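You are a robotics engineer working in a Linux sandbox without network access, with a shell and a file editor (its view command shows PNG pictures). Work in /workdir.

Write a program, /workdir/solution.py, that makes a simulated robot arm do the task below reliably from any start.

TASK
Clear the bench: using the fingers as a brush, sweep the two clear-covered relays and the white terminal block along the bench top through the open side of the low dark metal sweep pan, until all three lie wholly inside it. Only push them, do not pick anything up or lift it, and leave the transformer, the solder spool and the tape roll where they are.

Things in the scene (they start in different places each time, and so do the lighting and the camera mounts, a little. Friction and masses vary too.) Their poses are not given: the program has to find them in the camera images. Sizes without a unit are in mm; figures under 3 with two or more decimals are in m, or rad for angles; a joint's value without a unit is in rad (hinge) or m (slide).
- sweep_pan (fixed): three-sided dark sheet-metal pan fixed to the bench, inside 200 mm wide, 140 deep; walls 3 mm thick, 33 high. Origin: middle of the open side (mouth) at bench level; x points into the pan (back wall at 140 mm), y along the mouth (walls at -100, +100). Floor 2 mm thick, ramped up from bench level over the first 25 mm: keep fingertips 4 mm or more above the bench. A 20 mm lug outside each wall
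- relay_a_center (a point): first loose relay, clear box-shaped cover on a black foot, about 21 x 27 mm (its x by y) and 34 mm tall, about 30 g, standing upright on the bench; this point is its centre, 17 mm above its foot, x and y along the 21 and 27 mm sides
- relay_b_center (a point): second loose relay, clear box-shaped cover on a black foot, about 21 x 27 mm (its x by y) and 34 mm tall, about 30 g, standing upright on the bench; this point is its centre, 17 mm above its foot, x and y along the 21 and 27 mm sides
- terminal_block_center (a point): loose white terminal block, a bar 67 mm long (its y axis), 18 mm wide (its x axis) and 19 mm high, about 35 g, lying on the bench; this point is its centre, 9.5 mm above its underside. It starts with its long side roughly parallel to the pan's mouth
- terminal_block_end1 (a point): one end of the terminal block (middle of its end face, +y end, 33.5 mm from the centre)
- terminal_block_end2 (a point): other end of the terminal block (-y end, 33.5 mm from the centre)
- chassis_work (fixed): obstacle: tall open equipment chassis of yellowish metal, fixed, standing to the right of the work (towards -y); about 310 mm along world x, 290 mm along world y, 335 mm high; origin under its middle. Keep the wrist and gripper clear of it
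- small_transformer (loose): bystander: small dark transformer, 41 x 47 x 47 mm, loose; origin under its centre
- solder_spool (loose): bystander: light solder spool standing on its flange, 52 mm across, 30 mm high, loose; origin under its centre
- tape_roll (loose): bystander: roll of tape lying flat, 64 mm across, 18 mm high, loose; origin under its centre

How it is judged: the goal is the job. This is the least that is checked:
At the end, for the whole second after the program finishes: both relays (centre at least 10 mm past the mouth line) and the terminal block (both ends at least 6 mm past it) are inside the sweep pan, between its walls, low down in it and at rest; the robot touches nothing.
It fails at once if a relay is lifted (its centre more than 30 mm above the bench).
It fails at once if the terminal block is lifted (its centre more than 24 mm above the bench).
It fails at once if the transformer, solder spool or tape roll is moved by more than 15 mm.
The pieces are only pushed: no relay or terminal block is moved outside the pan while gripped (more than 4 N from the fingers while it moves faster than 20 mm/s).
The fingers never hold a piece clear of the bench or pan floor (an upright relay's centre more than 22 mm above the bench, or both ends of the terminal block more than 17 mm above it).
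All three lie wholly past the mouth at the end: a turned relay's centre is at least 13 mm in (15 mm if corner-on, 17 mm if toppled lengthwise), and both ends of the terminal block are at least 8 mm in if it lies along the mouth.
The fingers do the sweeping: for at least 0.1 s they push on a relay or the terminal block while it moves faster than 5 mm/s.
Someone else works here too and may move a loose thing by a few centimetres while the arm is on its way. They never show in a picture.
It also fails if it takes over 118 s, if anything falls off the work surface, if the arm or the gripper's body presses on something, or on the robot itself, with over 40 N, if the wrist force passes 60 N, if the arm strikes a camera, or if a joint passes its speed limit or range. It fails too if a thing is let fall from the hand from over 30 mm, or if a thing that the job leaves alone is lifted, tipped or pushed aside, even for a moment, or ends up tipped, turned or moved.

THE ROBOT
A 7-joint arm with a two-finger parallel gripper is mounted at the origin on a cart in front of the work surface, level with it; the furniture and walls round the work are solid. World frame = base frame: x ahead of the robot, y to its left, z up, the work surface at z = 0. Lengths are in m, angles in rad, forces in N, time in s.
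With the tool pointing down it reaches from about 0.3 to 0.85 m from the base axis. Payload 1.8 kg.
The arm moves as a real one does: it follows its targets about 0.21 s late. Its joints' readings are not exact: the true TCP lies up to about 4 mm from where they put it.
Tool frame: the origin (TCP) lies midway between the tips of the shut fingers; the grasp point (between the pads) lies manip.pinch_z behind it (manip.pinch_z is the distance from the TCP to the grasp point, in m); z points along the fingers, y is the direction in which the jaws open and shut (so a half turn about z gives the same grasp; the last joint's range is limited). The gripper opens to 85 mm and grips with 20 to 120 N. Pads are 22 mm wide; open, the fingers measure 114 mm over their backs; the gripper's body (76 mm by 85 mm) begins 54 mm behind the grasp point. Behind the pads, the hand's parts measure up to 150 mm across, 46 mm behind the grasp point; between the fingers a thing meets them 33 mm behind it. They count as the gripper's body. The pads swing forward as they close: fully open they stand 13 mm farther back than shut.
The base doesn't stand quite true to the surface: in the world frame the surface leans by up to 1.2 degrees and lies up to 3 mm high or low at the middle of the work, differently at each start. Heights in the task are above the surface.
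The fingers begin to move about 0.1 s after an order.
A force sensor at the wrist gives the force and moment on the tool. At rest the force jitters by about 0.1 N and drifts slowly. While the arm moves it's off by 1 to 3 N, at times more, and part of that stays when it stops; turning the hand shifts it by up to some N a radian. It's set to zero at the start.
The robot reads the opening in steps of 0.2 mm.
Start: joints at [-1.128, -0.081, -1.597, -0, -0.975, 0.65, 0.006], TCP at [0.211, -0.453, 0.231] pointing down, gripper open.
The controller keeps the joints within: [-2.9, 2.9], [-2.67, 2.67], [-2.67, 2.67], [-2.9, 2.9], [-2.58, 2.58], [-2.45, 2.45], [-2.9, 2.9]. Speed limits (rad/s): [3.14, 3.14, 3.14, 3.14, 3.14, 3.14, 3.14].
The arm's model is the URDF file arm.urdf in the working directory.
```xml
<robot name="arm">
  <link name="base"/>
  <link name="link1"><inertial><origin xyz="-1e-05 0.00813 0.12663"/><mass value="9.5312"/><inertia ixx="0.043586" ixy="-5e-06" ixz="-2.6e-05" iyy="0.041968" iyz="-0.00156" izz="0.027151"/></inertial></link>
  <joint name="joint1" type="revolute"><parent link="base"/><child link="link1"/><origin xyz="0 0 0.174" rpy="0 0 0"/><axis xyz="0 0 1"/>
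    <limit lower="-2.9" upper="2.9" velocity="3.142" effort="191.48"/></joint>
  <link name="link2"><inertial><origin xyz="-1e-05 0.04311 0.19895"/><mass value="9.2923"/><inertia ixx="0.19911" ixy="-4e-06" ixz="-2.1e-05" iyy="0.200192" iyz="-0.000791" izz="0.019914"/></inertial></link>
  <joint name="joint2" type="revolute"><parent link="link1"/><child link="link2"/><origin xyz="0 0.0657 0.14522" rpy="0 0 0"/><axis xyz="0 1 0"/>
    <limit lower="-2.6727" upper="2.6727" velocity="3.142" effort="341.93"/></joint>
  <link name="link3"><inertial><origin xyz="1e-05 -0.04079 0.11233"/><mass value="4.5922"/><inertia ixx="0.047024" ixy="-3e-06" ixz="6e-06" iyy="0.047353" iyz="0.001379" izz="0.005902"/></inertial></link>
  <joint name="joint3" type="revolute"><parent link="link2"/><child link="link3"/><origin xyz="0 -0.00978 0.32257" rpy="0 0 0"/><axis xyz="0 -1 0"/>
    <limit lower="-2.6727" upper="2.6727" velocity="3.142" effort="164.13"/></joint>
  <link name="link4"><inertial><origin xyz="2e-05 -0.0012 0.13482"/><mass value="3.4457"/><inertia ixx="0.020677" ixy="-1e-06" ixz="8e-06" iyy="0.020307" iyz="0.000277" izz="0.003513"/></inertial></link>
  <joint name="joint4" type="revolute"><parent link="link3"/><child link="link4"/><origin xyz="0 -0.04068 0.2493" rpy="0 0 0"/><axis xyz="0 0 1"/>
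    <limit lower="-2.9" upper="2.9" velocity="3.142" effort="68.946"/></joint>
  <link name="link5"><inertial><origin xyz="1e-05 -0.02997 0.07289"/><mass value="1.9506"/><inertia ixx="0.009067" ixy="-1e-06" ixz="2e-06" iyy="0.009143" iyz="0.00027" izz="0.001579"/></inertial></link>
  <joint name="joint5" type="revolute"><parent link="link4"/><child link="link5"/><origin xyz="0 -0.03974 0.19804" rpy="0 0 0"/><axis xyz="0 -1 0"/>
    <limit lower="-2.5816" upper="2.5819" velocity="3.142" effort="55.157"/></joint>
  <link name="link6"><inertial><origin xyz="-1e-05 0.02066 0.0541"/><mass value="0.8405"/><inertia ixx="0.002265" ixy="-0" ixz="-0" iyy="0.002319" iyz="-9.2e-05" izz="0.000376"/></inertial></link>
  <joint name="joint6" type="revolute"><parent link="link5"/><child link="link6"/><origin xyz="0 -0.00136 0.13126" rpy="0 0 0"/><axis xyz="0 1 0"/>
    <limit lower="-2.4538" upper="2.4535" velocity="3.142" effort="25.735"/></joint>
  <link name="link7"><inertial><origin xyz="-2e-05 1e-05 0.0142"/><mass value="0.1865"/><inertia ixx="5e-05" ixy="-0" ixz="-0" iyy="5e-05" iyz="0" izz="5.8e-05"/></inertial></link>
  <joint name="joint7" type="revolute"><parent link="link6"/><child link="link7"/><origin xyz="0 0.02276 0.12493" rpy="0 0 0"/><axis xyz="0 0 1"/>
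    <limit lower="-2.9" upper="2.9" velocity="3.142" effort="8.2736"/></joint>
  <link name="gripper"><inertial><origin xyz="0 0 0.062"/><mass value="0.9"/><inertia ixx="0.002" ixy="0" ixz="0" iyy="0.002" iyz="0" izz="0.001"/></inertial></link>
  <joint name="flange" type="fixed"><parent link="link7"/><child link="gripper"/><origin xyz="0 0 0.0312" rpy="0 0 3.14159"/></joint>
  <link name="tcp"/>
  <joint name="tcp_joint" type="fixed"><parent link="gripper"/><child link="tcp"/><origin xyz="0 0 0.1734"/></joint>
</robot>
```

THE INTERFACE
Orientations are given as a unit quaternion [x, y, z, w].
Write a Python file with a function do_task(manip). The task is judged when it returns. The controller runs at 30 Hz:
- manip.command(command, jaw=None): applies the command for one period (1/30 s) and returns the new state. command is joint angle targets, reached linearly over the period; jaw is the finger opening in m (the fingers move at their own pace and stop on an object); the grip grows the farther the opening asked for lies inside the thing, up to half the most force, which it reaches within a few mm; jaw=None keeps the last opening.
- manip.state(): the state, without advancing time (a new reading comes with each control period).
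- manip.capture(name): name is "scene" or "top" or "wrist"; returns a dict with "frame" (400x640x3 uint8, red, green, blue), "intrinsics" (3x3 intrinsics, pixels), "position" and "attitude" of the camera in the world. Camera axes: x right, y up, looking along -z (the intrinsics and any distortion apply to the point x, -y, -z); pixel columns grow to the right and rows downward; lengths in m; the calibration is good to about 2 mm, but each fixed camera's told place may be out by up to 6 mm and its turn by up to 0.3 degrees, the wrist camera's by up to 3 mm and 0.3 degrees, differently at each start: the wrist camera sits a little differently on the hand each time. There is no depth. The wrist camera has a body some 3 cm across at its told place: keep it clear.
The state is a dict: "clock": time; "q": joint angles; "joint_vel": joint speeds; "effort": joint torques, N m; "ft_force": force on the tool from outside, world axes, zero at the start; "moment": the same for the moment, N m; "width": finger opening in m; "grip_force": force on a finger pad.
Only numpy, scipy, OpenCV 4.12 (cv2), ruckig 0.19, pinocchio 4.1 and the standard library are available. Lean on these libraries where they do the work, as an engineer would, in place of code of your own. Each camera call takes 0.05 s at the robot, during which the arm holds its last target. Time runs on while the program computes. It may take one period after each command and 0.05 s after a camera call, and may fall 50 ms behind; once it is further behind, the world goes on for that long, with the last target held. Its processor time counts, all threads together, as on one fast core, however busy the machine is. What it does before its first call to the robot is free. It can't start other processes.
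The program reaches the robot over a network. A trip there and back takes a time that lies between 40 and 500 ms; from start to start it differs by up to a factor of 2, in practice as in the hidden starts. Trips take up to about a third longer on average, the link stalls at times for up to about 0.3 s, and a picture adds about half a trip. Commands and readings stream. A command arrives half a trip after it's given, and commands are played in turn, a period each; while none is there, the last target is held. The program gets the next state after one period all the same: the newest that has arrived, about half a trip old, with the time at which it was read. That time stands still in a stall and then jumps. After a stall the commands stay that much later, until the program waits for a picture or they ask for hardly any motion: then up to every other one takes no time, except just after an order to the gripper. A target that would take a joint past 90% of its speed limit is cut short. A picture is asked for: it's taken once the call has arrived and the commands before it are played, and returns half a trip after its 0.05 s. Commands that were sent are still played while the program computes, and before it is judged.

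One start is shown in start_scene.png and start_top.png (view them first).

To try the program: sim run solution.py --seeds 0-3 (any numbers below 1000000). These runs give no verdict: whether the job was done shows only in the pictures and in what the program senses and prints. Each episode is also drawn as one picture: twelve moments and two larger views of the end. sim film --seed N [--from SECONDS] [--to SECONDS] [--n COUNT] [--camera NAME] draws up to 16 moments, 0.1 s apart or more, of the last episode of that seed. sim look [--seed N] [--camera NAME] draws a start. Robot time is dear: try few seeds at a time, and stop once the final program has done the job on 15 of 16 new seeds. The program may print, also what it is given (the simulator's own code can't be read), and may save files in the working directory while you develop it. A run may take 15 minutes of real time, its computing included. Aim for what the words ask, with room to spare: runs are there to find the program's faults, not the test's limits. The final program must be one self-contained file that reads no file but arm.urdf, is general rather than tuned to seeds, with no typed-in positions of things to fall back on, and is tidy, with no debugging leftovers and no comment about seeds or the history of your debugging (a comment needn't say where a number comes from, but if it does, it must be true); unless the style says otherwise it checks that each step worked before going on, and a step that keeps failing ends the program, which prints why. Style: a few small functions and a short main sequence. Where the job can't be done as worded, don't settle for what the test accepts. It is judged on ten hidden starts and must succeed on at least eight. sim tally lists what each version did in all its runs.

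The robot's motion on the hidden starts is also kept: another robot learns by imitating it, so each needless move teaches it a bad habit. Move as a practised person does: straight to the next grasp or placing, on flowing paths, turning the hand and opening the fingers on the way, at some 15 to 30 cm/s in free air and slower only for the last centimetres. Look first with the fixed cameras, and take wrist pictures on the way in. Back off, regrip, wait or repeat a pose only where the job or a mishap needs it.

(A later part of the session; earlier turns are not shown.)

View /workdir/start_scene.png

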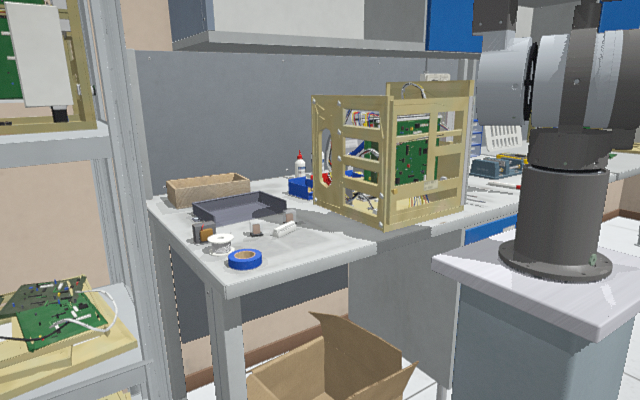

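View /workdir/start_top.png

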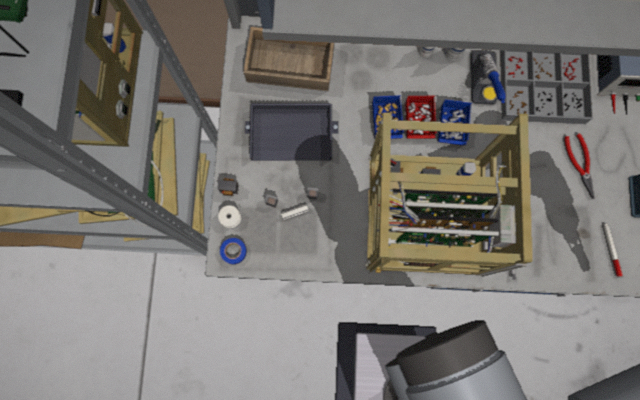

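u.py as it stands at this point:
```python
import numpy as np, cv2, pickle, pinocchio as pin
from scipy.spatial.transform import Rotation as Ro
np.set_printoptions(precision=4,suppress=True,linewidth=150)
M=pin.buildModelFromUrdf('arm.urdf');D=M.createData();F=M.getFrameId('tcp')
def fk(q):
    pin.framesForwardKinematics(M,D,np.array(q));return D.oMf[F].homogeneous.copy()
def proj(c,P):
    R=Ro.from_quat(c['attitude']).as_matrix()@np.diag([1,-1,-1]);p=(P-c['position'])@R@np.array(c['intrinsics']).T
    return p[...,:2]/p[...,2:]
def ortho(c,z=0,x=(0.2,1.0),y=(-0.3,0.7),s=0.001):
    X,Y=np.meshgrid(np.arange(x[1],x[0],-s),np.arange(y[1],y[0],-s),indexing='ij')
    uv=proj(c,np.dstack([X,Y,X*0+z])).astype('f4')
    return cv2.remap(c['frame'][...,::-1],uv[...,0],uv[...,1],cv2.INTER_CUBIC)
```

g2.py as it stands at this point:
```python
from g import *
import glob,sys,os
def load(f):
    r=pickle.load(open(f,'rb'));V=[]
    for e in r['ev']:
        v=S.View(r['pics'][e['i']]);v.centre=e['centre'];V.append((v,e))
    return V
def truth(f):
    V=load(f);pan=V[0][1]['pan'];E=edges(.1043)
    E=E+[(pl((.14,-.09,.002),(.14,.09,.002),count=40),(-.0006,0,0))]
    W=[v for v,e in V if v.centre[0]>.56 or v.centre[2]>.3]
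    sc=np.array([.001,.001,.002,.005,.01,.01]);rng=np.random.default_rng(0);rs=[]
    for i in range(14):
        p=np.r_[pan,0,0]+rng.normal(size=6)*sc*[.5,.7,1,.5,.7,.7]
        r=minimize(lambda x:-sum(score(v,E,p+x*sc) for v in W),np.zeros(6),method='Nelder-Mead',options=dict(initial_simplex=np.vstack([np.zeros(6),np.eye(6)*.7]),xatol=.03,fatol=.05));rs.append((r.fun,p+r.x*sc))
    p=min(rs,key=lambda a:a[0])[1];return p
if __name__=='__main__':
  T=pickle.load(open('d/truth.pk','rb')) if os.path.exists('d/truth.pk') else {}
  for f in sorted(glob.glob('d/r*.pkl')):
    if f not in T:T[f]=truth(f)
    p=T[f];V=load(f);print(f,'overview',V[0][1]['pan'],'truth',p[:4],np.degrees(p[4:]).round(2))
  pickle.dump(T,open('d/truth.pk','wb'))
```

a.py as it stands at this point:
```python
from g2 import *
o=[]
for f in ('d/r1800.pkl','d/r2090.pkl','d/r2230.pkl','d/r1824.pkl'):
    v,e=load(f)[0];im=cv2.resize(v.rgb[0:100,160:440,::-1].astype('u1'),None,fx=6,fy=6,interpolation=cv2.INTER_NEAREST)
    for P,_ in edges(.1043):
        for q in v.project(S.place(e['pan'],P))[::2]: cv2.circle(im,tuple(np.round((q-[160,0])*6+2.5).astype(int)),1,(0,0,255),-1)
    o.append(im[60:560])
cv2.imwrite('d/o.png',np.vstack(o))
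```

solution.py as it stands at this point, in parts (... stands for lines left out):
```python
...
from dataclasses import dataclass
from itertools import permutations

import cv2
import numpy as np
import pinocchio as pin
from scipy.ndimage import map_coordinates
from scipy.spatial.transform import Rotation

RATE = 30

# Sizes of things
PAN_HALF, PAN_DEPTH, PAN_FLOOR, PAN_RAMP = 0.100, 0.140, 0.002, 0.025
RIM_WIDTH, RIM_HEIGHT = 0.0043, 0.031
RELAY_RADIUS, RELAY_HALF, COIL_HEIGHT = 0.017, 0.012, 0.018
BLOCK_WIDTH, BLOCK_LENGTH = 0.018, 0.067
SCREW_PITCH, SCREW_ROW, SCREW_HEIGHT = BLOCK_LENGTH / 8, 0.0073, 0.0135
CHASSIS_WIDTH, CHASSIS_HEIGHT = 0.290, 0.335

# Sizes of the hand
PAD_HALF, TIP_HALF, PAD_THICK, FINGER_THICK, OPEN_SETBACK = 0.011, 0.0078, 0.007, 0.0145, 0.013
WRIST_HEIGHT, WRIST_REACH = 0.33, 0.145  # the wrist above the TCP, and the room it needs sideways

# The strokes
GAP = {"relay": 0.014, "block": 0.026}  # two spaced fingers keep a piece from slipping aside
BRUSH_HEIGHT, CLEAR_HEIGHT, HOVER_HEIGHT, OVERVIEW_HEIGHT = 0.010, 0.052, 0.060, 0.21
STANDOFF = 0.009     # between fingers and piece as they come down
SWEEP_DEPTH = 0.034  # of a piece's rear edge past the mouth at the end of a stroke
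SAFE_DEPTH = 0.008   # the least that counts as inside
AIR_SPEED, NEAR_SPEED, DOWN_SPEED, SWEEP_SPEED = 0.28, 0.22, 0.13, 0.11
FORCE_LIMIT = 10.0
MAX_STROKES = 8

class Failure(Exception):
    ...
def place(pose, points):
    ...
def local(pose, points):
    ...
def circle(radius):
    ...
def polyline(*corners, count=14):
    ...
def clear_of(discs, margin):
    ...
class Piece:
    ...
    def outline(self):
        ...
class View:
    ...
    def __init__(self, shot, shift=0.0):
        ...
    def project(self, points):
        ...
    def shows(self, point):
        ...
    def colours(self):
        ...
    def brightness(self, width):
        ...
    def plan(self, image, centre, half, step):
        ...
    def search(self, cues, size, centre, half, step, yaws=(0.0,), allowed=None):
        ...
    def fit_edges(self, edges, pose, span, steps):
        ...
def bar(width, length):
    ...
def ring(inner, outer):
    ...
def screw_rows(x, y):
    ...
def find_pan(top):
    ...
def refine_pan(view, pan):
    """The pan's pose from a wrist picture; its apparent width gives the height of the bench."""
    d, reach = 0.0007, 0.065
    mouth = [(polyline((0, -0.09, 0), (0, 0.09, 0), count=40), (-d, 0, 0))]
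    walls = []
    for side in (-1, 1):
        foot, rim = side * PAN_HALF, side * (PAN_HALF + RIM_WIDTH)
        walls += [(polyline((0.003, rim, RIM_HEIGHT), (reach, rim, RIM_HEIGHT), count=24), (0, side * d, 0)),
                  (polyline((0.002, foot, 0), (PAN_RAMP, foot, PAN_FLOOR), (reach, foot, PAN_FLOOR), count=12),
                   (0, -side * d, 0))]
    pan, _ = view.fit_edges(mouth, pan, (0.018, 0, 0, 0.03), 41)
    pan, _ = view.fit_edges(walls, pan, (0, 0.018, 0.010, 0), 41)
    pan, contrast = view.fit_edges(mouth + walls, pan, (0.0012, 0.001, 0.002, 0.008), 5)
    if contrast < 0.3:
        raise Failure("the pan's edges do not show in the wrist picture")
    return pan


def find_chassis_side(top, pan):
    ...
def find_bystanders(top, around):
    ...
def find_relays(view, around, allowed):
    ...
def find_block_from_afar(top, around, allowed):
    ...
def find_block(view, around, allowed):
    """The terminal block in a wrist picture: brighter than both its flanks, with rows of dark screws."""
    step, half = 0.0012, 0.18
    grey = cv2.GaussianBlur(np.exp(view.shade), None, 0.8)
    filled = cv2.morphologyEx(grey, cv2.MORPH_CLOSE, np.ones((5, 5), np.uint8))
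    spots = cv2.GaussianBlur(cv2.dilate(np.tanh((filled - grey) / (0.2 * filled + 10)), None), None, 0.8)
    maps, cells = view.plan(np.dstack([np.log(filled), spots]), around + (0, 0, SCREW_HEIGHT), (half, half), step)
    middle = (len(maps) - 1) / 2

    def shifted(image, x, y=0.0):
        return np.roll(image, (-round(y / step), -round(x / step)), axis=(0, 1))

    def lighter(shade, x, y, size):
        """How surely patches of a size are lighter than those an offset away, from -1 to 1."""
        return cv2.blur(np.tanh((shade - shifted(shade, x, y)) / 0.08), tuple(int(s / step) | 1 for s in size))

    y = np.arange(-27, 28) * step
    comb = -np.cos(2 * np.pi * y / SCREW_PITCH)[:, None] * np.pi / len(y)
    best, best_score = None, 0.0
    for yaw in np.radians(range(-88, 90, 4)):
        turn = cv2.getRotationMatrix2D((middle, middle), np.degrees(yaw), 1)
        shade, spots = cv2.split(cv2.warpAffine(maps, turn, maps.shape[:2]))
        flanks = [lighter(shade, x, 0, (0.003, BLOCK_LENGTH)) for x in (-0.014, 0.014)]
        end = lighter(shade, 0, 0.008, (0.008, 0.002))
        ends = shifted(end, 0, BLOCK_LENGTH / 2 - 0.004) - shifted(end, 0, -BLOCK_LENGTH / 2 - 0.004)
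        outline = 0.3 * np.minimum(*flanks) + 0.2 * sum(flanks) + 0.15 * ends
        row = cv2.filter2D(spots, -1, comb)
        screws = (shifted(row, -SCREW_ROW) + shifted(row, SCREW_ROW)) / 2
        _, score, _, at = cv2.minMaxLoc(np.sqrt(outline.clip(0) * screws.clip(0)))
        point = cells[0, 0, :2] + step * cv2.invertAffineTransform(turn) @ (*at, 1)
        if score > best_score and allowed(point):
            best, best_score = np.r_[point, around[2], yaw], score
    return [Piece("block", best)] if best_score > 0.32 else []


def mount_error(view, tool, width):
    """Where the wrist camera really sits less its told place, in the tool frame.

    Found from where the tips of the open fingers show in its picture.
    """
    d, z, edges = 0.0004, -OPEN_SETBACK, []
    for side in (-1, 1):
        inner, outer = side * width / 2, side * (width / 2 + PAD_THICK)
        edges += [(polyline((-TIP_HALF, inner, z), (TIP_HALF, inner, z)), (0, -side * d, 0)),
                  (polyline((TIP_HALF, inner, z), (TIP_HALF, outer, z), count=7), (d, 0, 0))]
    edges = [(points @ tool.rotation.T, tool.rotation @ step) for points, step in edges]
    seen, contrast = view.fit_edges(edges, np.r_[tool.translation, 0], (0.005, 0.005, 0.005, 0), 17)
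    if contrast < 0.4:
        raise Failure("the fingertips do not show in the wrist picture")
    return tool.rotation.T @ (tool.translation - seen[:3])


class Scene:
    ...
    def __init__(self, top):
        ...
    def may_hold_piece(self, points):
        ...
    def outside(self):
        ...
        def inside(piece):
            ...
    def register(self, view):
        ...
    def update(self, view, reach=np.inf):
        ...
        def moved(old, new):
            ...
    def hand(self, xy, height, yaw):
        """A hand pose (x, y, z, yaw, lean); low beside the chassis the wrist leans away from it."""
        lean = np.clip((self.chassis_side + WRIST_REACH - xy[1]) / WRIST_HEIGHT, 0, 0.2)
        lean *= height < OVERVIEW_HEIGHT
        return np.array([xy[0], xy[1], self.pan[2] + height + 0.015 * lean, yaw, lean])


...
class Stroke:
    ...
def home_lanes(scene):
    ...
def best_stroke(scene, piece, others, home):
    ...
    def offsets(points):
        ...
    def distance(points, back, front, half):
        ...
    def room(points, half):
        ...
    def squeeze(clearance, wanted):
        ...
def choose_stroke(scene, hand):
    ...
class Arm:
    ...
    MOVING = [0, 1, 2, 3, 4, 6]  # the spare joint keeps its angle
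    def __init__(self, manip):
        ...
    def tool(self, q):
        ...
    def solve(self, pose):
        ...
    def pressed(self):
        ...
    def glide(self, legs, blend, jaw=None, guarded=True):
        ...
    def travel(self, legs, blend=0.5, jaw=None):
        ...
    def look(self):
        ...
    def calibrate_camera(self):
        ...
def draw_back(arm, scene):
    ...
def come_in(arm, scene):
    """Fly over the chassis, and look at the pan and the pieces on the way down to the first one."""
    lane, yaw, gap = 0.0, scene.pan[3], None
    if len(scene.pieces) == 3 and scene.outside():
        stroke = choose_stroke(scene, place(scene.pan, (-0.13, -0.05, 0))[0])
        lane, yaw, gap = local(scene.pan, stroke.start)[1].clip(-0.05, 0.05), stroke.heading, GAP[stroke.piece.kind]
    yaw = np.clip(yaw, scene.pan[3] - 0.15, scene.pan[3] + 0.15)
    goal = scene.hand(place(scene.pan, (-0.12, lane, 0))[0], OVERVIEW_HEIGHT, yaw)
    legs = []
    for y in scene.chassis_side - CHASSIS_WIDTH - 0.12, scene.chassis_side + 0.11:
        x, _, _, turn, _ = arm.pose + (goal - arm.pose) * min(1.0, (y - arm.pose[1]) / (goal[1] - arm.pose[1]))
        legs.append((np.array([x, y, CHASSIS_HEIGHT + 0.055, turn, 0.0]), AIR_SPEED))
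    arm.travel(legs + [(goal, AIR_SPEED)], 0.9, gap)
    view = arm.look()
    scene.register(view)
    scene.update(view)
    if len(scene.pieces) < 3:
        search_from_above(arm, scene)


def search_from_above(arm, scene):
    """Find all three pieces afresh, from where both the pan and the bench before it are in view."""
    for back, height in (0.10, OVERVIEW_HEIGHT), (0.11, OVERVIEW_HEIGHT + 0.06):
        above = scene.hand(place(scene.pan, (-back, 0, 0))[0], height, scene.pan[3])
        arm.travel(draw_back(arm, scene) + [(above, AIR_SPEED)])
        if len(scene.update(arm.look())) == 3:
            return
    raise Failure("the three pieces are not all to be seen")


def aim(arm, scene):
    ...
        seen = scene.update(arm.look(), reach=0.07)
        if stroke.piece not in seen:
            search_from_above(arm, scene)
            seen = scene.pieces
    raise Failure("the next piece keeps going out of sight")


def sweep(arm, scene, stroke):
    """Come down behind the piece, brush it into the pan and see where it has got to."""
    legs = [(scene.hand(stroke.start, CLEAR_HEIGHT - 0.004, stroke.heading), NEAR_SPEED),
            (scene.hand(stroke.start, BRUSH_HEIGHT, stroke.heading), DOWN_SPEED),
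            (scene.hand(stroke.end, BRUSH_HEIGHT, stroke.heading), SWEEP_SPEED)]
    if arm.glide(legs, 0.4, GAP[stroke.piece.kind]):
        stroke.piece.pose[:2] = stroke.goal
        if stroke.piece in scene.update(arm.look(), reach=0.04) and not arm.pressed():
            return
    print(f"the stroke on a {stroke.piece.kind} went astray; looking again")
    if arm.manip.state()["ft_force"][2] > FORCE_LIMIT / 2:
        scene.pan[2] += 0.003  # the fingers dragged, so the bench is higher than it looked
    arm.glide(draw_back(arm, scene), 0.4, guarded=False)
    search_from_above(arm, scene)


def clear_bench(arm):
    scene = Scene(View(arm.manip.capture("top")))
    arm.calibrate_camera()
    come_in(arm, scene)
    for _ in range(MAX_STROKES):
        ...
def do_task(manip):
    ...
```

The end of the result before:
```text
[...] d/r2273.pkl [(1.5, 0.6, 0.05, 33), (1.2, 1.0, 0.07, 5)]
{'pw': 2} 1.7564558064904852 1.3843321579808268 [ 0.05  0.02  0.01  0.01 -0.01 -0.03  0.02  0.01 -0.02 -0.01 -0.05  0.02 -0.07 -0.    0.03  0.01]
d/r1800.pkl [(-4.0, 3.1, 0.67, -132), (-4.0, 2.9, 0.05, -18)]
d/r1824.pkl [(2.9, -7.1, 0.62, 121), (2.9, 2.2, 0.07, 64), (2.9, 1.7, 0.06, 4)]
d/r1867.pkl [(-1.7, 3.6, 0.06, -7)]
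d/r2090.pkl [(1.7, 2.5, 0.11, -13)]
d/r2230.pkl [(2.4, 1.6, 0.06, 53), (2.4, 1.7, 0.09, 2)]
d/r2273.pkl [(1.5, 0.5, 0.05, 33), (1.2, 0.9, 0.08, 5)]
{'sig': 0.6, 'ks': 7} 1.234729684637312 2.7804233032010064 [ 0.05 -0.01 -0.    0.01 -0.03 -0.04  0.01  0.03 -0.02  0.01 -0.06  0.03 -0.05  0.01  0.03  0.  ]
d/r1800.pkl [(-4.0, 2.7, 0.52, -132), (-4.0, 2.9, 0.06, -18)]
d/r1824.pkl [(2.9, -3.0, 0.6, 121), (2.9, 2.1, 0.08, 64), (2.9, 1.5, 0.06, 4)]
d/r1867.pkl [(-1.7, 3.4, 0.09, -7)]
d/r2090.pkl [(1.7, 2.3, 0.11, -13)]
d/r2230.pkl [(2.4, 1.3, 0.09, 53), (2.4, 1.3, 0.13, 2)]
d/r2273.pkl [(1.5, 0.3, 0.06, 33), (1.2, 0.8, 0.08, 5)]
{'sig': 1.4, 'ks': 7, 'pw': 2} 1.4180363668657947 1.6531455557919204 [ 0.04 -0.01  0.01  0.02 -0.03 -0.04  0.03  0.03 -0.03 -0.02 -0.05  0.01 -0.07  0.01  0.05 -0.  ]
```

```bash
cd /workdir; python3 - <<'E'
s=open('solution.py').read()
s=s.replace("PAD_HALF, TIP_HALF, PAD_THICK, FINGER_THICK, OPEN_SETBACK = 0.011, 0.0078,","PAD_HALF, PAD_THICK, FINGER_THICK, OPEN_SETBACK = 0.011,")
s=s.replace("(-TIP_HALF, inner, z), (TIP_HALF, inner, z)","(-0.008, inner, z), (0.008, inner, z)").replace("TIP_HALF","PAD_HALF").replace("(0.005, 0.005, 0.005, 0), 17)","(0.007, 0.005, 0.005, 0), 19)")
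s=s.replace("0.0073, 0.0135","0.0073, 0.0115")
s=s.replace('''    return [Piece("block", best)] if best_score > 0.32 else []
''','''    if best_score < 0.32:
        return []
    best[2] += block_rise(view, best)
    return [Piece("block", best)]


def block_rise(view, pose):
    """How much higher than pose the block lies, by the apparent pitch of its screws; 0 if they are unclear."""
    grey = cv2.GaussianBlur(np.exp(view.shade), None, 0.5)
    filled = cv2.morphologyEx(grey, cv2.MORPH_CLOSE, np.ones((5, 5), np.uint8))
    dark = cv2.GaussianBlur((1 - grey / filled) ** 2, None, 1.0)
    patch = np.stack(np.meshgrid(*[np.linspace(-0.0024, 0.0024, 25)] * 2, [0]), axis=-1).reshape(-1, 3)
    nominal = np.array([(x, (i - 3.5) * SCREW_PITCH, SCREW_HEIGHT) for x in (-SCREW_ROW, SCREW_ROW) for i in range(8)])
    screws = nominal.copy()
    for _ in range(4):
        pixels = view.project(place(pose, (screws[:, None] + patch).reshape(-1, 3)))
        mass = map_coordinates(dark, pixels.T[::-1], order=1).reshape(len(screws), -1) ** 2
        mass = mass * np.exp(-(patch ** 2).sum(axis=1) / 0.0013 ** 2) + 1e-12
        screws += mass @ patch / mass.sum(axis=1, keepdims=True)
    terms = np.column_stack([nominal[:, 1], nominal[:, 0] > 0, nominal[:, 0] < 0])
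    fit = least_squares(lambda p: terms @ p - screws[:, 1], (1, 0, 0), loss="cauchy", f_scale=0.0002)
    rise = (view.centre[2] - pose[2] - SCREW_HEIGHT) * (1 - 1 / fit.x[0])
    clear = view.centre[2] < 0.24 and np.sum(np.abs(fit.fun) < 0.00025) >= 12
    return np.clip(rise, -0.004, 0.004) if clear else 0.0
''')
s=s.replace("from scipy.spatial","from scipy.optimize import least_squares\nfrom scipy.spatial")
open('solution.py','w').write(s)
open('touch.txt','w').write('''

def touch(arm,scene,xy,yaw,z):
    p=scene.hand(xy,0,yaw);lean=p[4];p[4]=0
    def at(h): r=p.copy();r[2]=h;return r
    arm.glide([(at(.055),.2),(at(z+.007),.1)],.4,.026)
    for i in range(22): s=arm.manip.command(arm.q)
    f0=s['ft_force'][2];L=[]
    for h in np.arange(z+.007,z-.007,-.004/30):
        arm.pose=at(h);arm.q=arm.solve(arm.pose);s=arm.manip.command(arm.q);L.append((arm.tool(s['q']).translation[2],s['ft_force'][2]-f0))
        if L[-1][1]>2:break
    L=np.array(L);i=np.flatnonzero(L[:,1]<.5)[-1]
    arm.glide([(at(.055),.15)],.4,guarded=False)
    for i_ in range(15): s=arm.manip.command(arm.q)
    return round(L[i,0]*1e3,1)
def clear_bench(arm):
    scene = Scene(View(arm.manip.capture("top")))
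    arm.calibrate_camera()
    come_in(arm, scene)
    b=[p for p in scene.pieces if p.kind=='block'][0]
    k=best_stroke(scene,b,[p for p in scene.pieces if p is not b],0)
    arm.travel([(scene.hand(k.start,HOVER_HEIGHT,k.heading),.22)])
    scene.update(arm.look());z=b.pose[2]
    xy=np.array([min(p.pose[0] for p in scene.pieces)-.04,np.clip(b.pose[1],.30,.38)])
    t1=touch(arm,scene,xy,0,z)
    t2=touch(arm,scene,place(scene.pan,(.04,0,0))[0],scene.pan[3],scene.pan[2]+.002)
    print('RES mount',(arm.mount*1e3).round(1),'block',round(z*1e3,1),'touch',t1,'at',((xy-b.pose[:2])*1e3).round(),'| pan floor',round(scene.pan[2]*1e3+2,1),'touch',t2)
''')
E
cat solution.py wrap.txt touch.txt > dev2.py; sim run dev2.py --seeds 2,3,7,8,9 2>&1 | grep -v drawn
```

```text
seed 2: ran (23.55 s, 0.57 s of it while the program computed)
  peaks (forces smoothed over 0.04 s; joint_speed as a share of its limit): {'wrist_N': 21.08, 'joint_speed': 0.27}; upsets: ['relay_a was moved 19 mm at 8.2 s']
  printed:
    pan [ 0.5485  0.3365  0.0019 -0.0633] shift [-6.1  3.6  1.9 -5.5] side 0.145
    t=6.9 r*[-112   -5] r*[-104   56] b*[-85 -61]a12
    t=9.2 r*[-94   2] r*[-104   56] b*[-85 -60]a12
    RES mount [4.6 0.4 0.6] block 2.0 touch 1.2 at [-52.  18.] | pan floor 3.9 touch 4.7
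    all three pieces are in the pan
    log 1867
seed 3: ran (21.89 s, 0.62 s of it while the program computed)
  peaks (forces smoothed over 0.04 s; joint_speed as a share of its limit): {'wrist_N': 18.14, 'joint_speed': 0.26}; upsets: ['relay_a was moved 25 mm at 5.7 s']
  printed:
    pan [ 0.5422  0.3362 -0.001   0.0593] shift [-1.   7.  -1.   1.5] side 0.14
    t=6.3 r*[-74  -5] r*[-103   89] b*[-124  -54]a17
    t=8.4 r*[-73  -5] r*[-102   87] b*[-123  -55]a17
    RES mount [2.2 0.8 2.3] block -0.9 touch -2.4 at [-40.  26.] | pan floor 1.0 touch 4.3
    all three pieces are in the pan
    log 1800
seed 7: ran (22.54 s, 0.54 s of it while the program computed)
  peaks (forces smoothed over 0.04 s; joint_speed as a share of its limit): {'wrist_N': 21.89, 'joint_speed': 0.26}
  printed:
    pan [ 0.5603  0.3538  0.0041 -0.0262] shift [-4.7  2.3  4.1 -2.2] side 0.142
    t=6.6 r*[-128   36] r*[-86 -21] b*[-121  -72]a6
    t=8.8 r*[-127   36] r*[-86 -21] b*[-122  -72]a6
    RES mount [2.4 1.8 1.8] block 3.9 touch 2.9 at [-43.  15.] | pan floor 6.1 touch 8.4
    all three pieces are in the pan
    log 1941
seed 8: ran (23.61 s, 0.53 s of it while the program computed)
  peaks (forces smoothed over 0.04 s; joint_speed as a share of its limit): {'wrist_N': 20.69, 'joint_speed': 0.35}; upsets: ['relay_a was moved 16 mm at 8.5 s']
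  printed:
    pan [ 0.5509  0.3555 -0.0023  0.1055] shift [ 0.1  5.5 -2.3 -2.1] side 0.141
    t=7.2 r*[-130   -6] r*[-118   46] b*[-80 -75]a-10
    t=9.5 r*[-118    7] r*[-117   46] b*[-79 -74]a-10
    RES mount [3.  1.8 1.8] block 1.1 touch 1.1 at [-90.  26.] | pan floor -0.3 touch 2.4
    all three pieces are in the pan
    log 1901
seed 9: ran (23.09 s, 0.68 s of it while the program computed)
  peaks (forces smoothed over 0.04 s; joint_speed as a share of its limit): {'wrist_N': 20.36, 'joint_speed': 0.26}; upsets: ['relay_a was moved 22 mm at 8.1 s']
  printed:
    pan [ 0.5711  0.337  -0.0039  0.1057] shift [-5.5  0.6 -3.9 -0.1] side 0.141
    t=6.7 r*[-107  -40] r*[-154   14] b [-143   86]a6
    t=9.2 r*[-127  -50] r*[-154   12] b*[-148   83]a6
    RES mount [ 2.8 -0.4  1.1] block 0.1 touch 0.5 at [-40. -24.] | pan floor -1.9 touch 0.1
    all three pieces are in the pan
    log 1977
5 run
```

```bash
cd /workdir; python3 - <<'E'
s=open('solution.py').read()
def rep(a,b):
    global s
    assert a in s,a
    s=s.replace(a,b)
rep("    d, reach = 0.0007, 0.065\n","    d, reach, inset = 0.0007, 0.065, 0.0007  # the dark walls' edges show a little inside the true ones\n")
rep("foot, rim = side * PAN_HALF, side * (PAN_HALF + RIM_WIDTH)","foot, rim = side * (PAN_HALF - inset), side * (PAN_HALF + RIM_WIDTH - inset)")
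rep("0.33, 0.145","0.33, 0.135")
rep("BRUSH_HEIGHT, CLEAR_HEIGHT, HOVER_HEIGHT, OVERVIEW_HEIGHT = 0.010, 0.052, 0.060, 0.21\nSTANDOFF = 0.009 ",
'''TIP_HEIGHT = {"relay": 0.009, "block": 0.0057}  # the tips must stay below the block's 10 mm shoulder
CLEAR_HEIGHT, HOVER_HEIGHT, OVERVIEW_HEIGHT = 0.052, 0.060, 0.21
STANDOFF = 0.010 ''')
rep("self.pan[2] + height + 0.015 * lean","self.pan[2] + height")
rep("step, half = 0.0012, 0.18","step, half = 0.0012, min(0.18, 0.75 * view.centre[2])")
a=s.index("def search_from_above");b=s.index("def aim")
s=s[:a]+'''def search(arm, scene, piece=None):
    """Rise and look over bench and pan until all pieces are known and the given one is seen again."""
    for back, height in (0.10, OVERVIEW_HEIGHT), (0.16, 0.13), (0.05, 0.13):
        above = scene.hand(place(scene.pan, (-back, 0, 0))[0], height, scene.pan[3])
        arm.glide(draw_back(arm, scene) + [(above, NEAR_SPEED)], 0.5, guarded=False)  # may start in contact
        seen = scene.update(arm.look())
        if len(scene.pieces) == 3 and (piece is None or piece in seen):
            return seen
    raise Failure(f"a {piece.kind if piece else 'piece'} is nowhere to be seen")


'''+s[b:]
rep('''            search_from_above(arm, scene)
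            seen = scene.pieces
''','''            seen = search(arm, scene, stroke.piece)
''')
rep('''    if len(scene.pieces) < 3:
        search_from_above(arm, scene)''','''    if len(scene.pieces) < 3:
        search(arm, scene)''')
a=s.index("def sweep(");b=s.index("def clear_bench")
s=s[:a]+'''def sweep(arm, scene, stroke):
    """Come down behind the piece, brush it into the pan and see where it has got to."""
    piece = stroke.piece
    tips, rise = TIP_HEIGHT[piece.kind], piece.pose[2] - scene.pan[2]
    legs = [(scene.hand(stroke.start, CLEAR_HEIGHT - 0.004, stroke.heading), NEAR_SPEED),
            (scene.hand(stroke.start, tips + rise, stroke.heading), DOWN_SPEED),
            (scene.hand(stroke.end, tips + PAN_FLOOR / 2, stroke.heading), SWEEP_SPEED)]
    if arm.glide(legs, 0.4, GAP[piece.kind]):
        piece.pose[:2] = stroke.goal
        if piece in scene.update(arm.look(), reach=0.04) and not arm.pressed():
            return
    print(f"the stroke on a {piece.kind} went astray; looking again")
    search(arm, scene, piece)


'''+s[b:]
rep("        lean *= height < OVERVIEW_HEIGHT\n","        lean *= height < 0.1\n")
open('solution.py','w').write(s)
s=open('wrap.txt').read()
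s=s.replace("(f\"a{np","(f\"z{p.pose[2]*1e3:.1f} a{np")
open('wrap.txt','w').write(s)
E
cat > t2.py <<'E'
from u import *
import glob,re,time
src=open('solution.py').read().replace("    if best_score < 0.32:","    sc.append(round(best_score,2))\n    if best_score < 0.32:")
sc=[];exec(src)
for f in sorted(glob.glob('d/r*.pkl')):
    r=pickle.load(open(f,'rb'));E=Scene(View(r['pics'][0]));o=[]
    for e in r['ev']:
        v=View(r['pics'][e['i']]);v.centre=e['centre'];E.pan=e['pan'];E.bystanders=e['by']
        b=find_block(v,np.r_[v.centre[0]-.015,v.centre[1],e['pan'][2]],E.may_hold_piece)
        k=[p for p in e['pieces'] if p[0]=='block'][0]
        o.append(f"h{v.centre[2]:.2f}{'V' if v.shows(k[1][:3]+[0,0,.018]) else '-'}{sc[-1]}"+(f"({np.linalg.norm((b[0].pose-k[1])[:2])*1e3:.0f})" if b else ''))
    print(f,*o)
E
python3 t2.py; cat solution.py wrap.txt > dev.py; sim run dev.py --seeds 2,3,7,8,9,20 2>&1 | grep -v drawn
```

```text
d/r1800.pkl h0.36V0.45(0) h0.21V0.76(0)
d/r1824.pkl h0.36V0.45(0) h0.21V0.57(2) h0.15-0.24 h0.21V0.57(1) h0.15-0.29 h0.21V0.57(1) h0.15V0.72(1)
d/r1867.pkl h0.36V0.43(0) h0.21V0.68(1)
d/r1901.pkl h0.36V0.38(0) h0.20V0.57(1)
d/r1941.pkl h0.36V0.49(0) h0.21V0.76(0)
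d/r1977.pkl h0.36V0.3 h0.20V0.63(1)
d/r2090.pkl h0.36V0.47(0) h0.20V0.7(1) h0.15V0.69(1) h0.20-0.26 h0.15V0.65(1) h0.20-0.21 h0.15V0.56(3)
d/r2230.pkl h0.36V0.42(0) h0.21V0.62(0) h0.15-0.25 h0.20V0.65(1) h0.15V0.68(1) h0.21-0.26 h0.15V0.65(1)
d/r2273.pkl h0.21V0.68(1) h0.15-0.25 h0.20V0.72(1) h0.15V0.66(1) h0.20-0.18 h0.15V0.69(1)
seed 2: ran (26.34 s, 0.93 s of it while the program computed)
  peaks (forces smoothed over 0.04 s; joint_speed as a share of its limit): {'wrist_N': 1.58, 'joint_speed': 0.26}; upsets: ['relay_a was moved 19 mm at 8.2 s']
  printed:
    pan [ 0.5482  0.3363  0.0042 -0.0643] shift [-6.4  3.4  4.2 -6.5] side 0.144
    t=6.9 r*[-112   -5] r*[-104   55] b*[-85 -61]z4.2 a12
    t=9.1 r*[-93   1] r*[-103   54] b*[-84 -61]z2.2 a12
      sweep block to [ 47. -45.] head 3 cost 0.08 from hand [1. 0.] lean 0.1 mount [4.6 0.4 0.6]
    t=12.3 r [-93   1] r [-103   54] b*[ 44 -43]z5.3 a8
    t=14.6 r*[-94   2] r*[-104   56] b [ 44 -43]z5.3 a8
      sweep relay to [48. 15.] head 1 cost 0.04 from hand [-1.  2.] lean 0.0 mount [4.6 0.4 0.6]
    t=17.8 r*[41 17] r [-104   56] b*[ 49 -43]z4.2 a8
    t=20.2 r [41 17] r*[-105   57] b [ 49 -43]z4.2 a8
      sweep relay to [46. 60.] head -2 cost 0.02 from hand [-1.  1.] lean 0.0 mount [4.6 0.4 0.6]
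    t=23.6 r*[47 19] r*[40 63] b*[ 48 -43]z4.1 a8
    all three pieces are in the pan
    log 1867
seed 3: ran (25.26 s, 1.02 s of it while the program computed)
  peaks (forces smoothed over 0.04 s; joint_speed as a share of its limit): {'wrist_N': 1.45, 'joint_speed': 0.28}; upsets: ['relay_a was moved 25 mm at 5.7 s']
  printed:
    pan [0.5419 0.3359 0.0011 0.0583] shift [-1.3  6.6  1.1  0.5] side 0.14
    t=6.3 r*[-73  -4] r*[-102   88] b*[-124  -54]z1.1 a21
    t=8.4 r*[-72  -4] r*[-101   88] b [-124  -54]z1.1 a21
      sweep relay to [49. 15.] head 12 cost 0.08 from hand [1. 0.] lean 0.0 mount [2.2 0.8 2.3]
    t=11.3 r*[43 16] r [-101   88] b [-124  -54]z1.1 a21
    t=13.6 r [43 16] r*[-102   89] b [-124  -54]z1.1 a21
      sweep relay to [50. 50.] head -11 cost 1.38 from hand [-1.  1.] lean 0.0 mount [2.2 0.8 2.3]
    t=16.8 r*[48 16] r*[46 57] b [-124  -54]z1.1 a21
    t=19.2 r [48 16] r [46 57] b*[-123  -54]z-0.6 a17
      sweep block to [ 45. -45.] head 6 cost 0.03 from hand [2. 0.] lean 0.7 mount [2.2 0.8 2.3]
    t=22.6 r*[49 17] r*[52 57] b*[ 40 -47]z4.7 a5
    all three pieces are in the pan
    log 1800
seed 7: ran (25.54 s, 1.0 s of it while the program computed)
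  peaks (forces smoothed over 0.04 s; joint_speed as a share of its limit): {'wrist_N': 1.62, 'joint_speed': 0.26}
  printed:
    pan [ 0.5599  0.3536  0.0062 -0.0262] shift [-5.2  2.2  6.2 -2.3] side 0.142
    t=6.6 r*[-127   36] r*[-86 -21] b*[-121  -72]z6.2 a6
    t=8.8 r*[-126   35] r*[-85 -21] b*[-120  -72]z3.8 a2
      sweep block to [ 49. -40.] head 9 cost 0.83 from hand [-1.  0.] lean 0.0 mount [2.4 1.8 1.8]
    t=12.3 r [-126   35] r [-85 -21] b*[ 46 -39]z8.4 a10
    t=14.4 r*[-125   37] r*[-79 -11] b [ 46 -39]z8.4 a10
      sweep relay to [50. 20.] head 12 cost 0.15 from hand [ 6. 13.] lean 0.0 mount [2.4 1.8 1.8]
    t=17.4 r [-125   37] r*[46 23] b [ 46 -39]z8.4 a10
    t=19.6 r*[-127   38] r [46 23] b [ 46 -39]z8.4 a10
      sweep relay to [49. 65.] head 7 cost 0.21 from hand [-1.  1.] lean 0.0 mount [2.4 1.8 1.8]
    t=23.0 r*[43 63] r*[50 24] b [ 46 -39]z8.4 a10
    all three pieces are in the pan
    log 1941
seed 8: stopped at 11.28 s: the force at the wrist passed 60 N (11.28 s, 0.57 s of it while the program computed)
  peaks (forces smoothed over 0.04 s; joint_speed as a share of its limit): {'wrist_N': 61.32, 'joint_speed': 0.26}; upsets: ['relay_a was moved 16 mm at 8.5 s']
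  printed:
    pan [ 0.552   0.3538 -0.0086  0.1055] shift [ 1.2  3.8 -8.6 -2.1] side 0.14
    t=7.2 r*[-132   -4] r*[-120   50] b*[-81 -73]z-8.6 a-10
    t=9.5 r*[-121   10] r*[-120   51] b*[-81 -74]z-4.6 a-10
      sweep block to [ 54. -30.] head 24 cost 0.26 from hand [-0. -2.] lean 3.2 mount [3.  1.8 1.8]
    the stroke on a block went astray; looking again
seed 9: ran (27.35 s, 0.94 s of it while the program computed)
  peaks (forces smoothed over 0.04 s; joint_speed as a share of its limit): {'wrist_N': 1.69, 'joint_speed': 0.26}; upsets: ['relay_a was moved 22 mm at 7.8 s']
  printed:
    pan [ 0.5709  0.3367 -0.0015  0.1073] shift [-5.7  0.2 -1.5  1.5] side 0.141
    t=6.7 r*[-107  -39] r*[-153   14] b*[-147   85]z-1.5 a6
    t=8.8 r*[-127  -48] r [-153   14] b [-147   85]z-1.5 a6
      sweep relay to [ 47. -60.] head 2 cost 0.04 from hand [-19. -13.] lean 0.0 mount [ 2.8 -0.4  1.1]
    t=12.2 r*[ 44 -66] r [-153   14] b [-147   85]z-1.5 a6
    t=14.8 r [ 44 -66] r*[-154   14] b*[-147   85]z1.7 a6
      sweep relay to [ 48. -15.] head -2 cost 0.07 from hand [-1. -0.] lean 0.0 mount [ 2.8 -0.4  1.1]
    t=18.5 r*[ 47 -65] r*[ 41 -12] b [-147   85]z1.7 a6
    t=21.0 r [ 47 -65] r [ 41 -12] b*[-147   84]z2.1 a6
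      sweep block to [50. 40.] head -6 cost 0.69 from hand [-0. -1.] lean 0.0 mount [ 2.8 -0.4  1.1]
    t=24.7 r*[ 47 -65] r*[ 48 -12] b*[46 39]z1.5 a-14
    all three pieces are in the pan
    log 1977
seed 20: ran (24.8 s, 0.98 s of it while the program computed)
  peaks (forces smoothed over 0.04 s; joint_speed as a share of its limit): {'wrist_N': 1.59, 'joint_speed': 0.26}; upsets: ['relay_a was moved 26 mm at 5.8 s']
  printed:
    pan [0.548  0.3419 0.0022 0.0464] shift [-1.4  3.1  2.2 -9.6] side 0.136
    t=6.4 r*[-103   14] r*[-109   49] b*[-108  -71]z2.2 a13
    t=8.4 r*[-101   12] r*[-108   47] b*[-106  -71]z2.5 a9
      sweep block to [ 50. -40.] head 14 cost 0.14 from hand [2. 0.] lean 2.1 mount [2.1 0.8 2.3]
    t=11.7 r [-101   12] r [-108   47] b*[ 44 -40]z5.9 a9
    t=13.9 r*[-102   14] r*[-108   49] b [ 44 -40]z5.9 a9
      sweep relay to [47. 20.] head 5 cost 0.52 from hand [-1.  2.] lean 0.0 mount [2.1 0.8 2.3]
    t=17.0 r*[41 15] r [-108   49] b*[ 50 -40]z6.2 a9
    t=19.1 r [41 15] r*[-105   50] b [ 50 -40]z6.2 a9
      sweep relay to [47. 60.] head 6 cost 0.04 from hand [2. 2.] lean 0.0 mount [2.1 0.8 2.3]
    t=22.1 r*[47 16] r*[42 61] b*[ 44 -15]z2.2 a9
    all three pieces are in the pan
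    log 1958
6 run
```

```bash
cd /workdir; cat > a.py <<'E'
from g2 import *
o=[]
v,e=load('d/r1901.pkl')[0];im=cv2.resize(v.rgb[0:100,160:440,::-1].astype('u1'),None,fx=6,fy=6,interpolation=cv2.INTER_NEAREST)
for pan,c in((e['pan'],(0,255,0)),(np.array([.552,.3538,-.0086-.0022,.1055]),(0,0,255))):
    for P,_ in edges(.1043):
        for q in v.project(S.place(pan,P))[::2]: cv2.circle(im,tuple(np.round((q-[160,0])*6+2.5).astype(int)),2,c,-1)
o.append(im)
v,e=load('d/r1958.pkl')[0];o.append(cv2.resize(v.rgb[0:100,160:440,::-1].astype('u1'),None,fx=6,fy=6,interpolation=cv2.INTER_NEAREST))
v,e=load('d/r1958.pkl')[-1];o.append(cv2.resize(v.rgb[120:300,220:640,::-1].astype('u1'),None,fx=4,fy=4,interpolation=cv2.INTER_NEAREST))
cv2.imwrite('d/o.png',np.vstack(o))
E
python3 a.py
```

View /workdir/d/o.png

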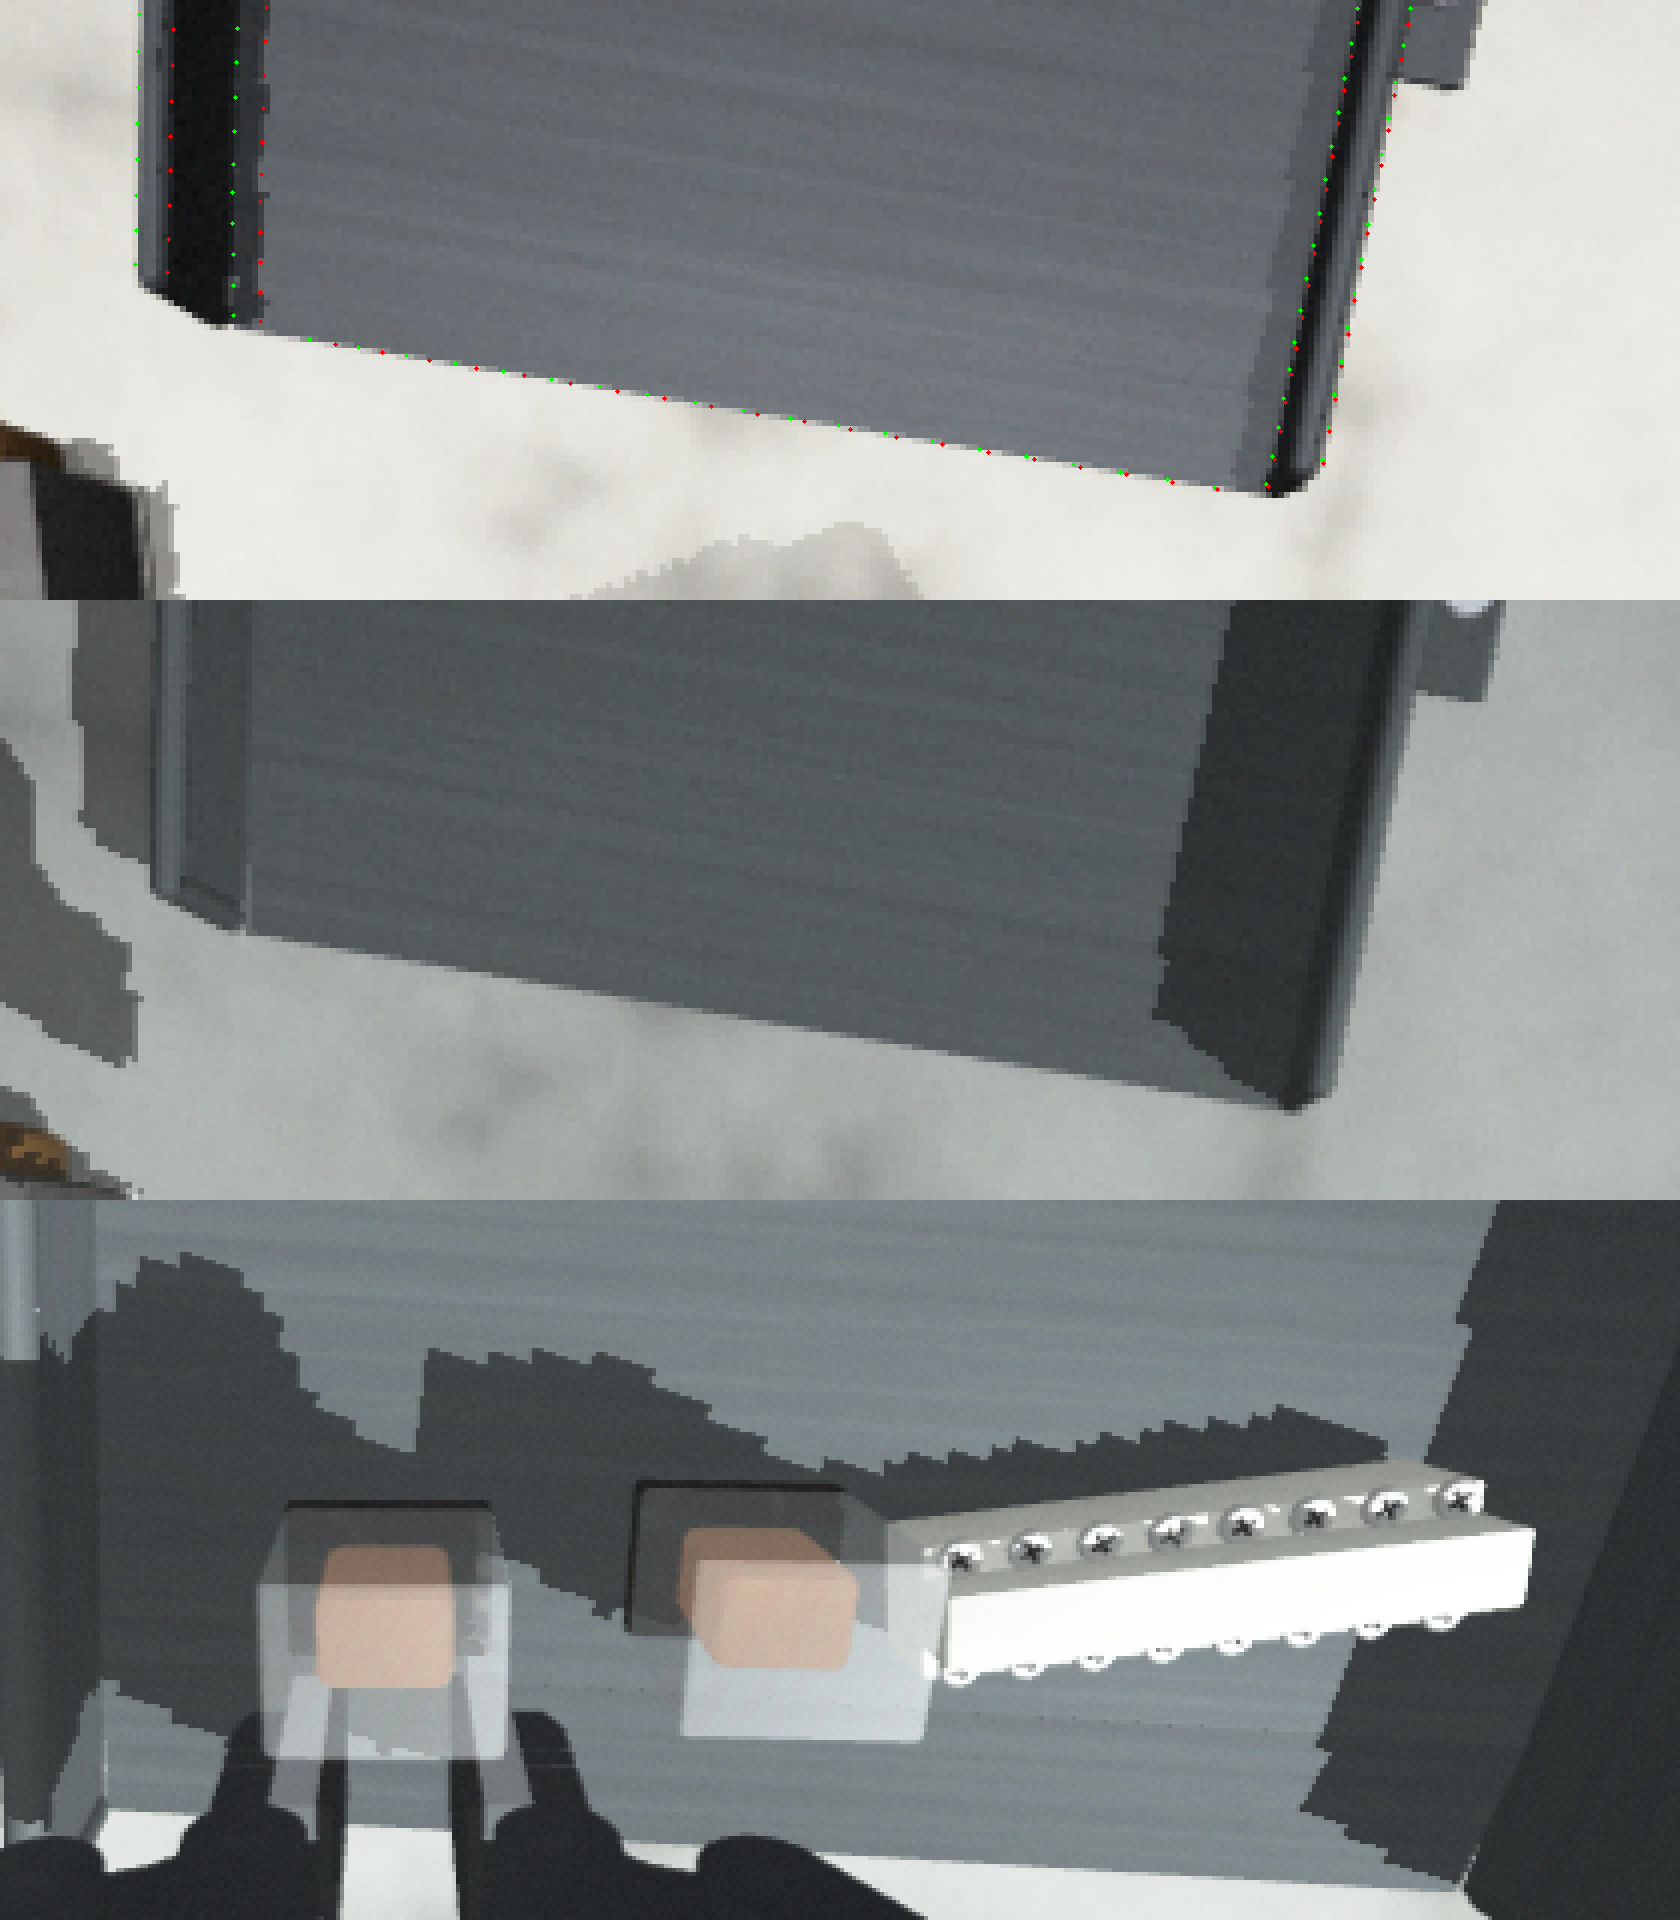

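```bash
cd /workdir; cat > p.py <<'E'
from g2 import *
def model(kind,inner=.0985,inset=.0007):
    d,reach=.0007,.065;W=[]
    for s in(-1,1):
        foot,rim=s*(.1-inset),s*(.1043-inset)
        W+=[(pl((.003,rim,.031),(reach,rim,.031),count=24 if kind==0 else 32),(0,s*d,0)),(pl((.002,foot,0),(.025,foot,.002),(reach,foot,.002),count=12 if kind==0 else 10),(0,-s*d,0))]
        if kind>=1:W+=[(pl((.005,s*inner,.031),(reach,s*inner,.031),count=20),(0,s*d,0))]
        if kind>=2:W+=[(pl((0,s*.1025,.003),(0,s*.1025,.028),count=12),(-d,s*d/2,0))]
    return W
def land(v,pan,W):
    L,Dk=(np.vstack([P+sg*np.array(st) for P,st in W]) for sg in(1,-1))
    ys=np.arange(-.012,.012,.0004);zs=np.arange(-.014,.014,.0005)
    Y,Z=np.meshgrid(ys,zs);n=np.array([-np.sin(pan[3]),np.cos(pan[3])])
    poses=np.stack([pan[0]+n[0]*Y,pan[1]+n[1]*Y,Z,Y*0+pan[3]],-1).reshape(-1,4)
    a,b=(mc(v.shade,v.project(S.place(poses,x)).T[::-1],order=1,cval=np.nan) for x in(L,Dk))
    c=np.nansum(np.tanh((a-b)/.4),0).reshape(Y.shape).max(1)/len(L)
    i=c.argmax();far=abs(zs-zs[i])>.0035;j=np.where(far,c,-9).argmax()
    return f"{zs[i]*1e3:5.1f} {c[i]:.2f}/{c[j]:.2f}@{(zs[j]-zs[i])*1e3:+3.0f}"
for f in sorted(glob.glob('d/r*.pkl')):
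    v,e=load(f)[0]
    if v.centre[2]<.3:continue
    print(f,'%5.1f'%(e['pan'][2]*1e3),' | '.join(land(v,e['pan'],model(*k)) for k in((0,),(1,.098),(1,.099),(2,.098),(2,.0985),(2,.099))))
E
python3 p.py
```

```text
d/r1800.pkl   1.1   1.0 0.75/0.62@ -8 |   2.0 0.74/0.59@ -9 |   1.0 0.77/0.59@ -8 |   2.0 0.77/0.63@ -9 |   1.0 0.79/0.64@ -8 |   1.0 0.79/0.64@ -8
d/r1824.pkl   1.2  -5.5 0.75/0.73@+10 |   4.0 0.73/0.63@-10 |   3.0 0.71/0.59@ -9 |   4.0 0.76/0.65@-10 |   3.5 0.76/0.65@-10 |   3.0 0.75/0.64@ -9
d/r1867.pkl   4.2   4.0 0.62/0.51@ -9 |   4.0 0.64/0.52@ -9 |   3.5 0.63/0.48@ -9 |   4.0 0.69/0.56@ -9 |   4.0 0.69/0.56@ -9 |   3.5 0.68/0.54@ -8
d/r1901.pkl  -2.3  -8.5 0.74/0.73@ +9 |   0.0 0.73/0.65@ -9 |   0.0 0.71/0.65@-10 |   0.0 0.77/0.69@ -9 |   0.0 0.77/0.69@-10 |   0.0 0.75/0.69@-10
d/r1941.pkl   6.2   6.0 0.76/0.64@ -5 |   6.0 0.74/0.59@ -9 |   6.0 0.72/0.59@-10 |   6.0 0.78/0.63@ -9 |   6.0 0.78/0.64@-10 |   6.0 0.76/0.64@-10
d/r1958.pkl   2.2   2.5 0.37/0.33@-10 |   2.5 0.37/0.31@ -9 |   2.0 0.39/0.35@ -9 |   2.5 0.43/0.36@ -9 |   2.5 0.45/0.38@ -9 |   2.0 0.46/0.39@ -9
d/r1977.pkl  -1.5  -1.5 0.67/0.52@ -6 |  -1.0 0.65/0.49@ -6 |  -1.5 0.67/0.49@ -6 |  -1.0 0.69/0.54@ -6 |  -1.5 0.71/0.55@ -6 |  -1.5 0.71/0.55@ -6
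d/r2090.pkl  -0.0   2.5 0.80/0.67@ -6 |   2.0 0.78/0.62@ -5 |   2.0 0.77/0.61@ -6 |   2.0 0.81/0.67@ -5 |   2.0 0.82/0.67@ -6 |   2.0 0.80/0.66@ -6
d/r2230.pkl   0.1   2.5 0.70/0.64@ -6 |   2.5 0.67/0.57@ -6 |   2.0 0.66/0.56@ -6 |   2.5 0.71/0.62@ -6 |   2.0 0.72/0.63@ -6 |   2.0 0.70/0.62@ -6
```

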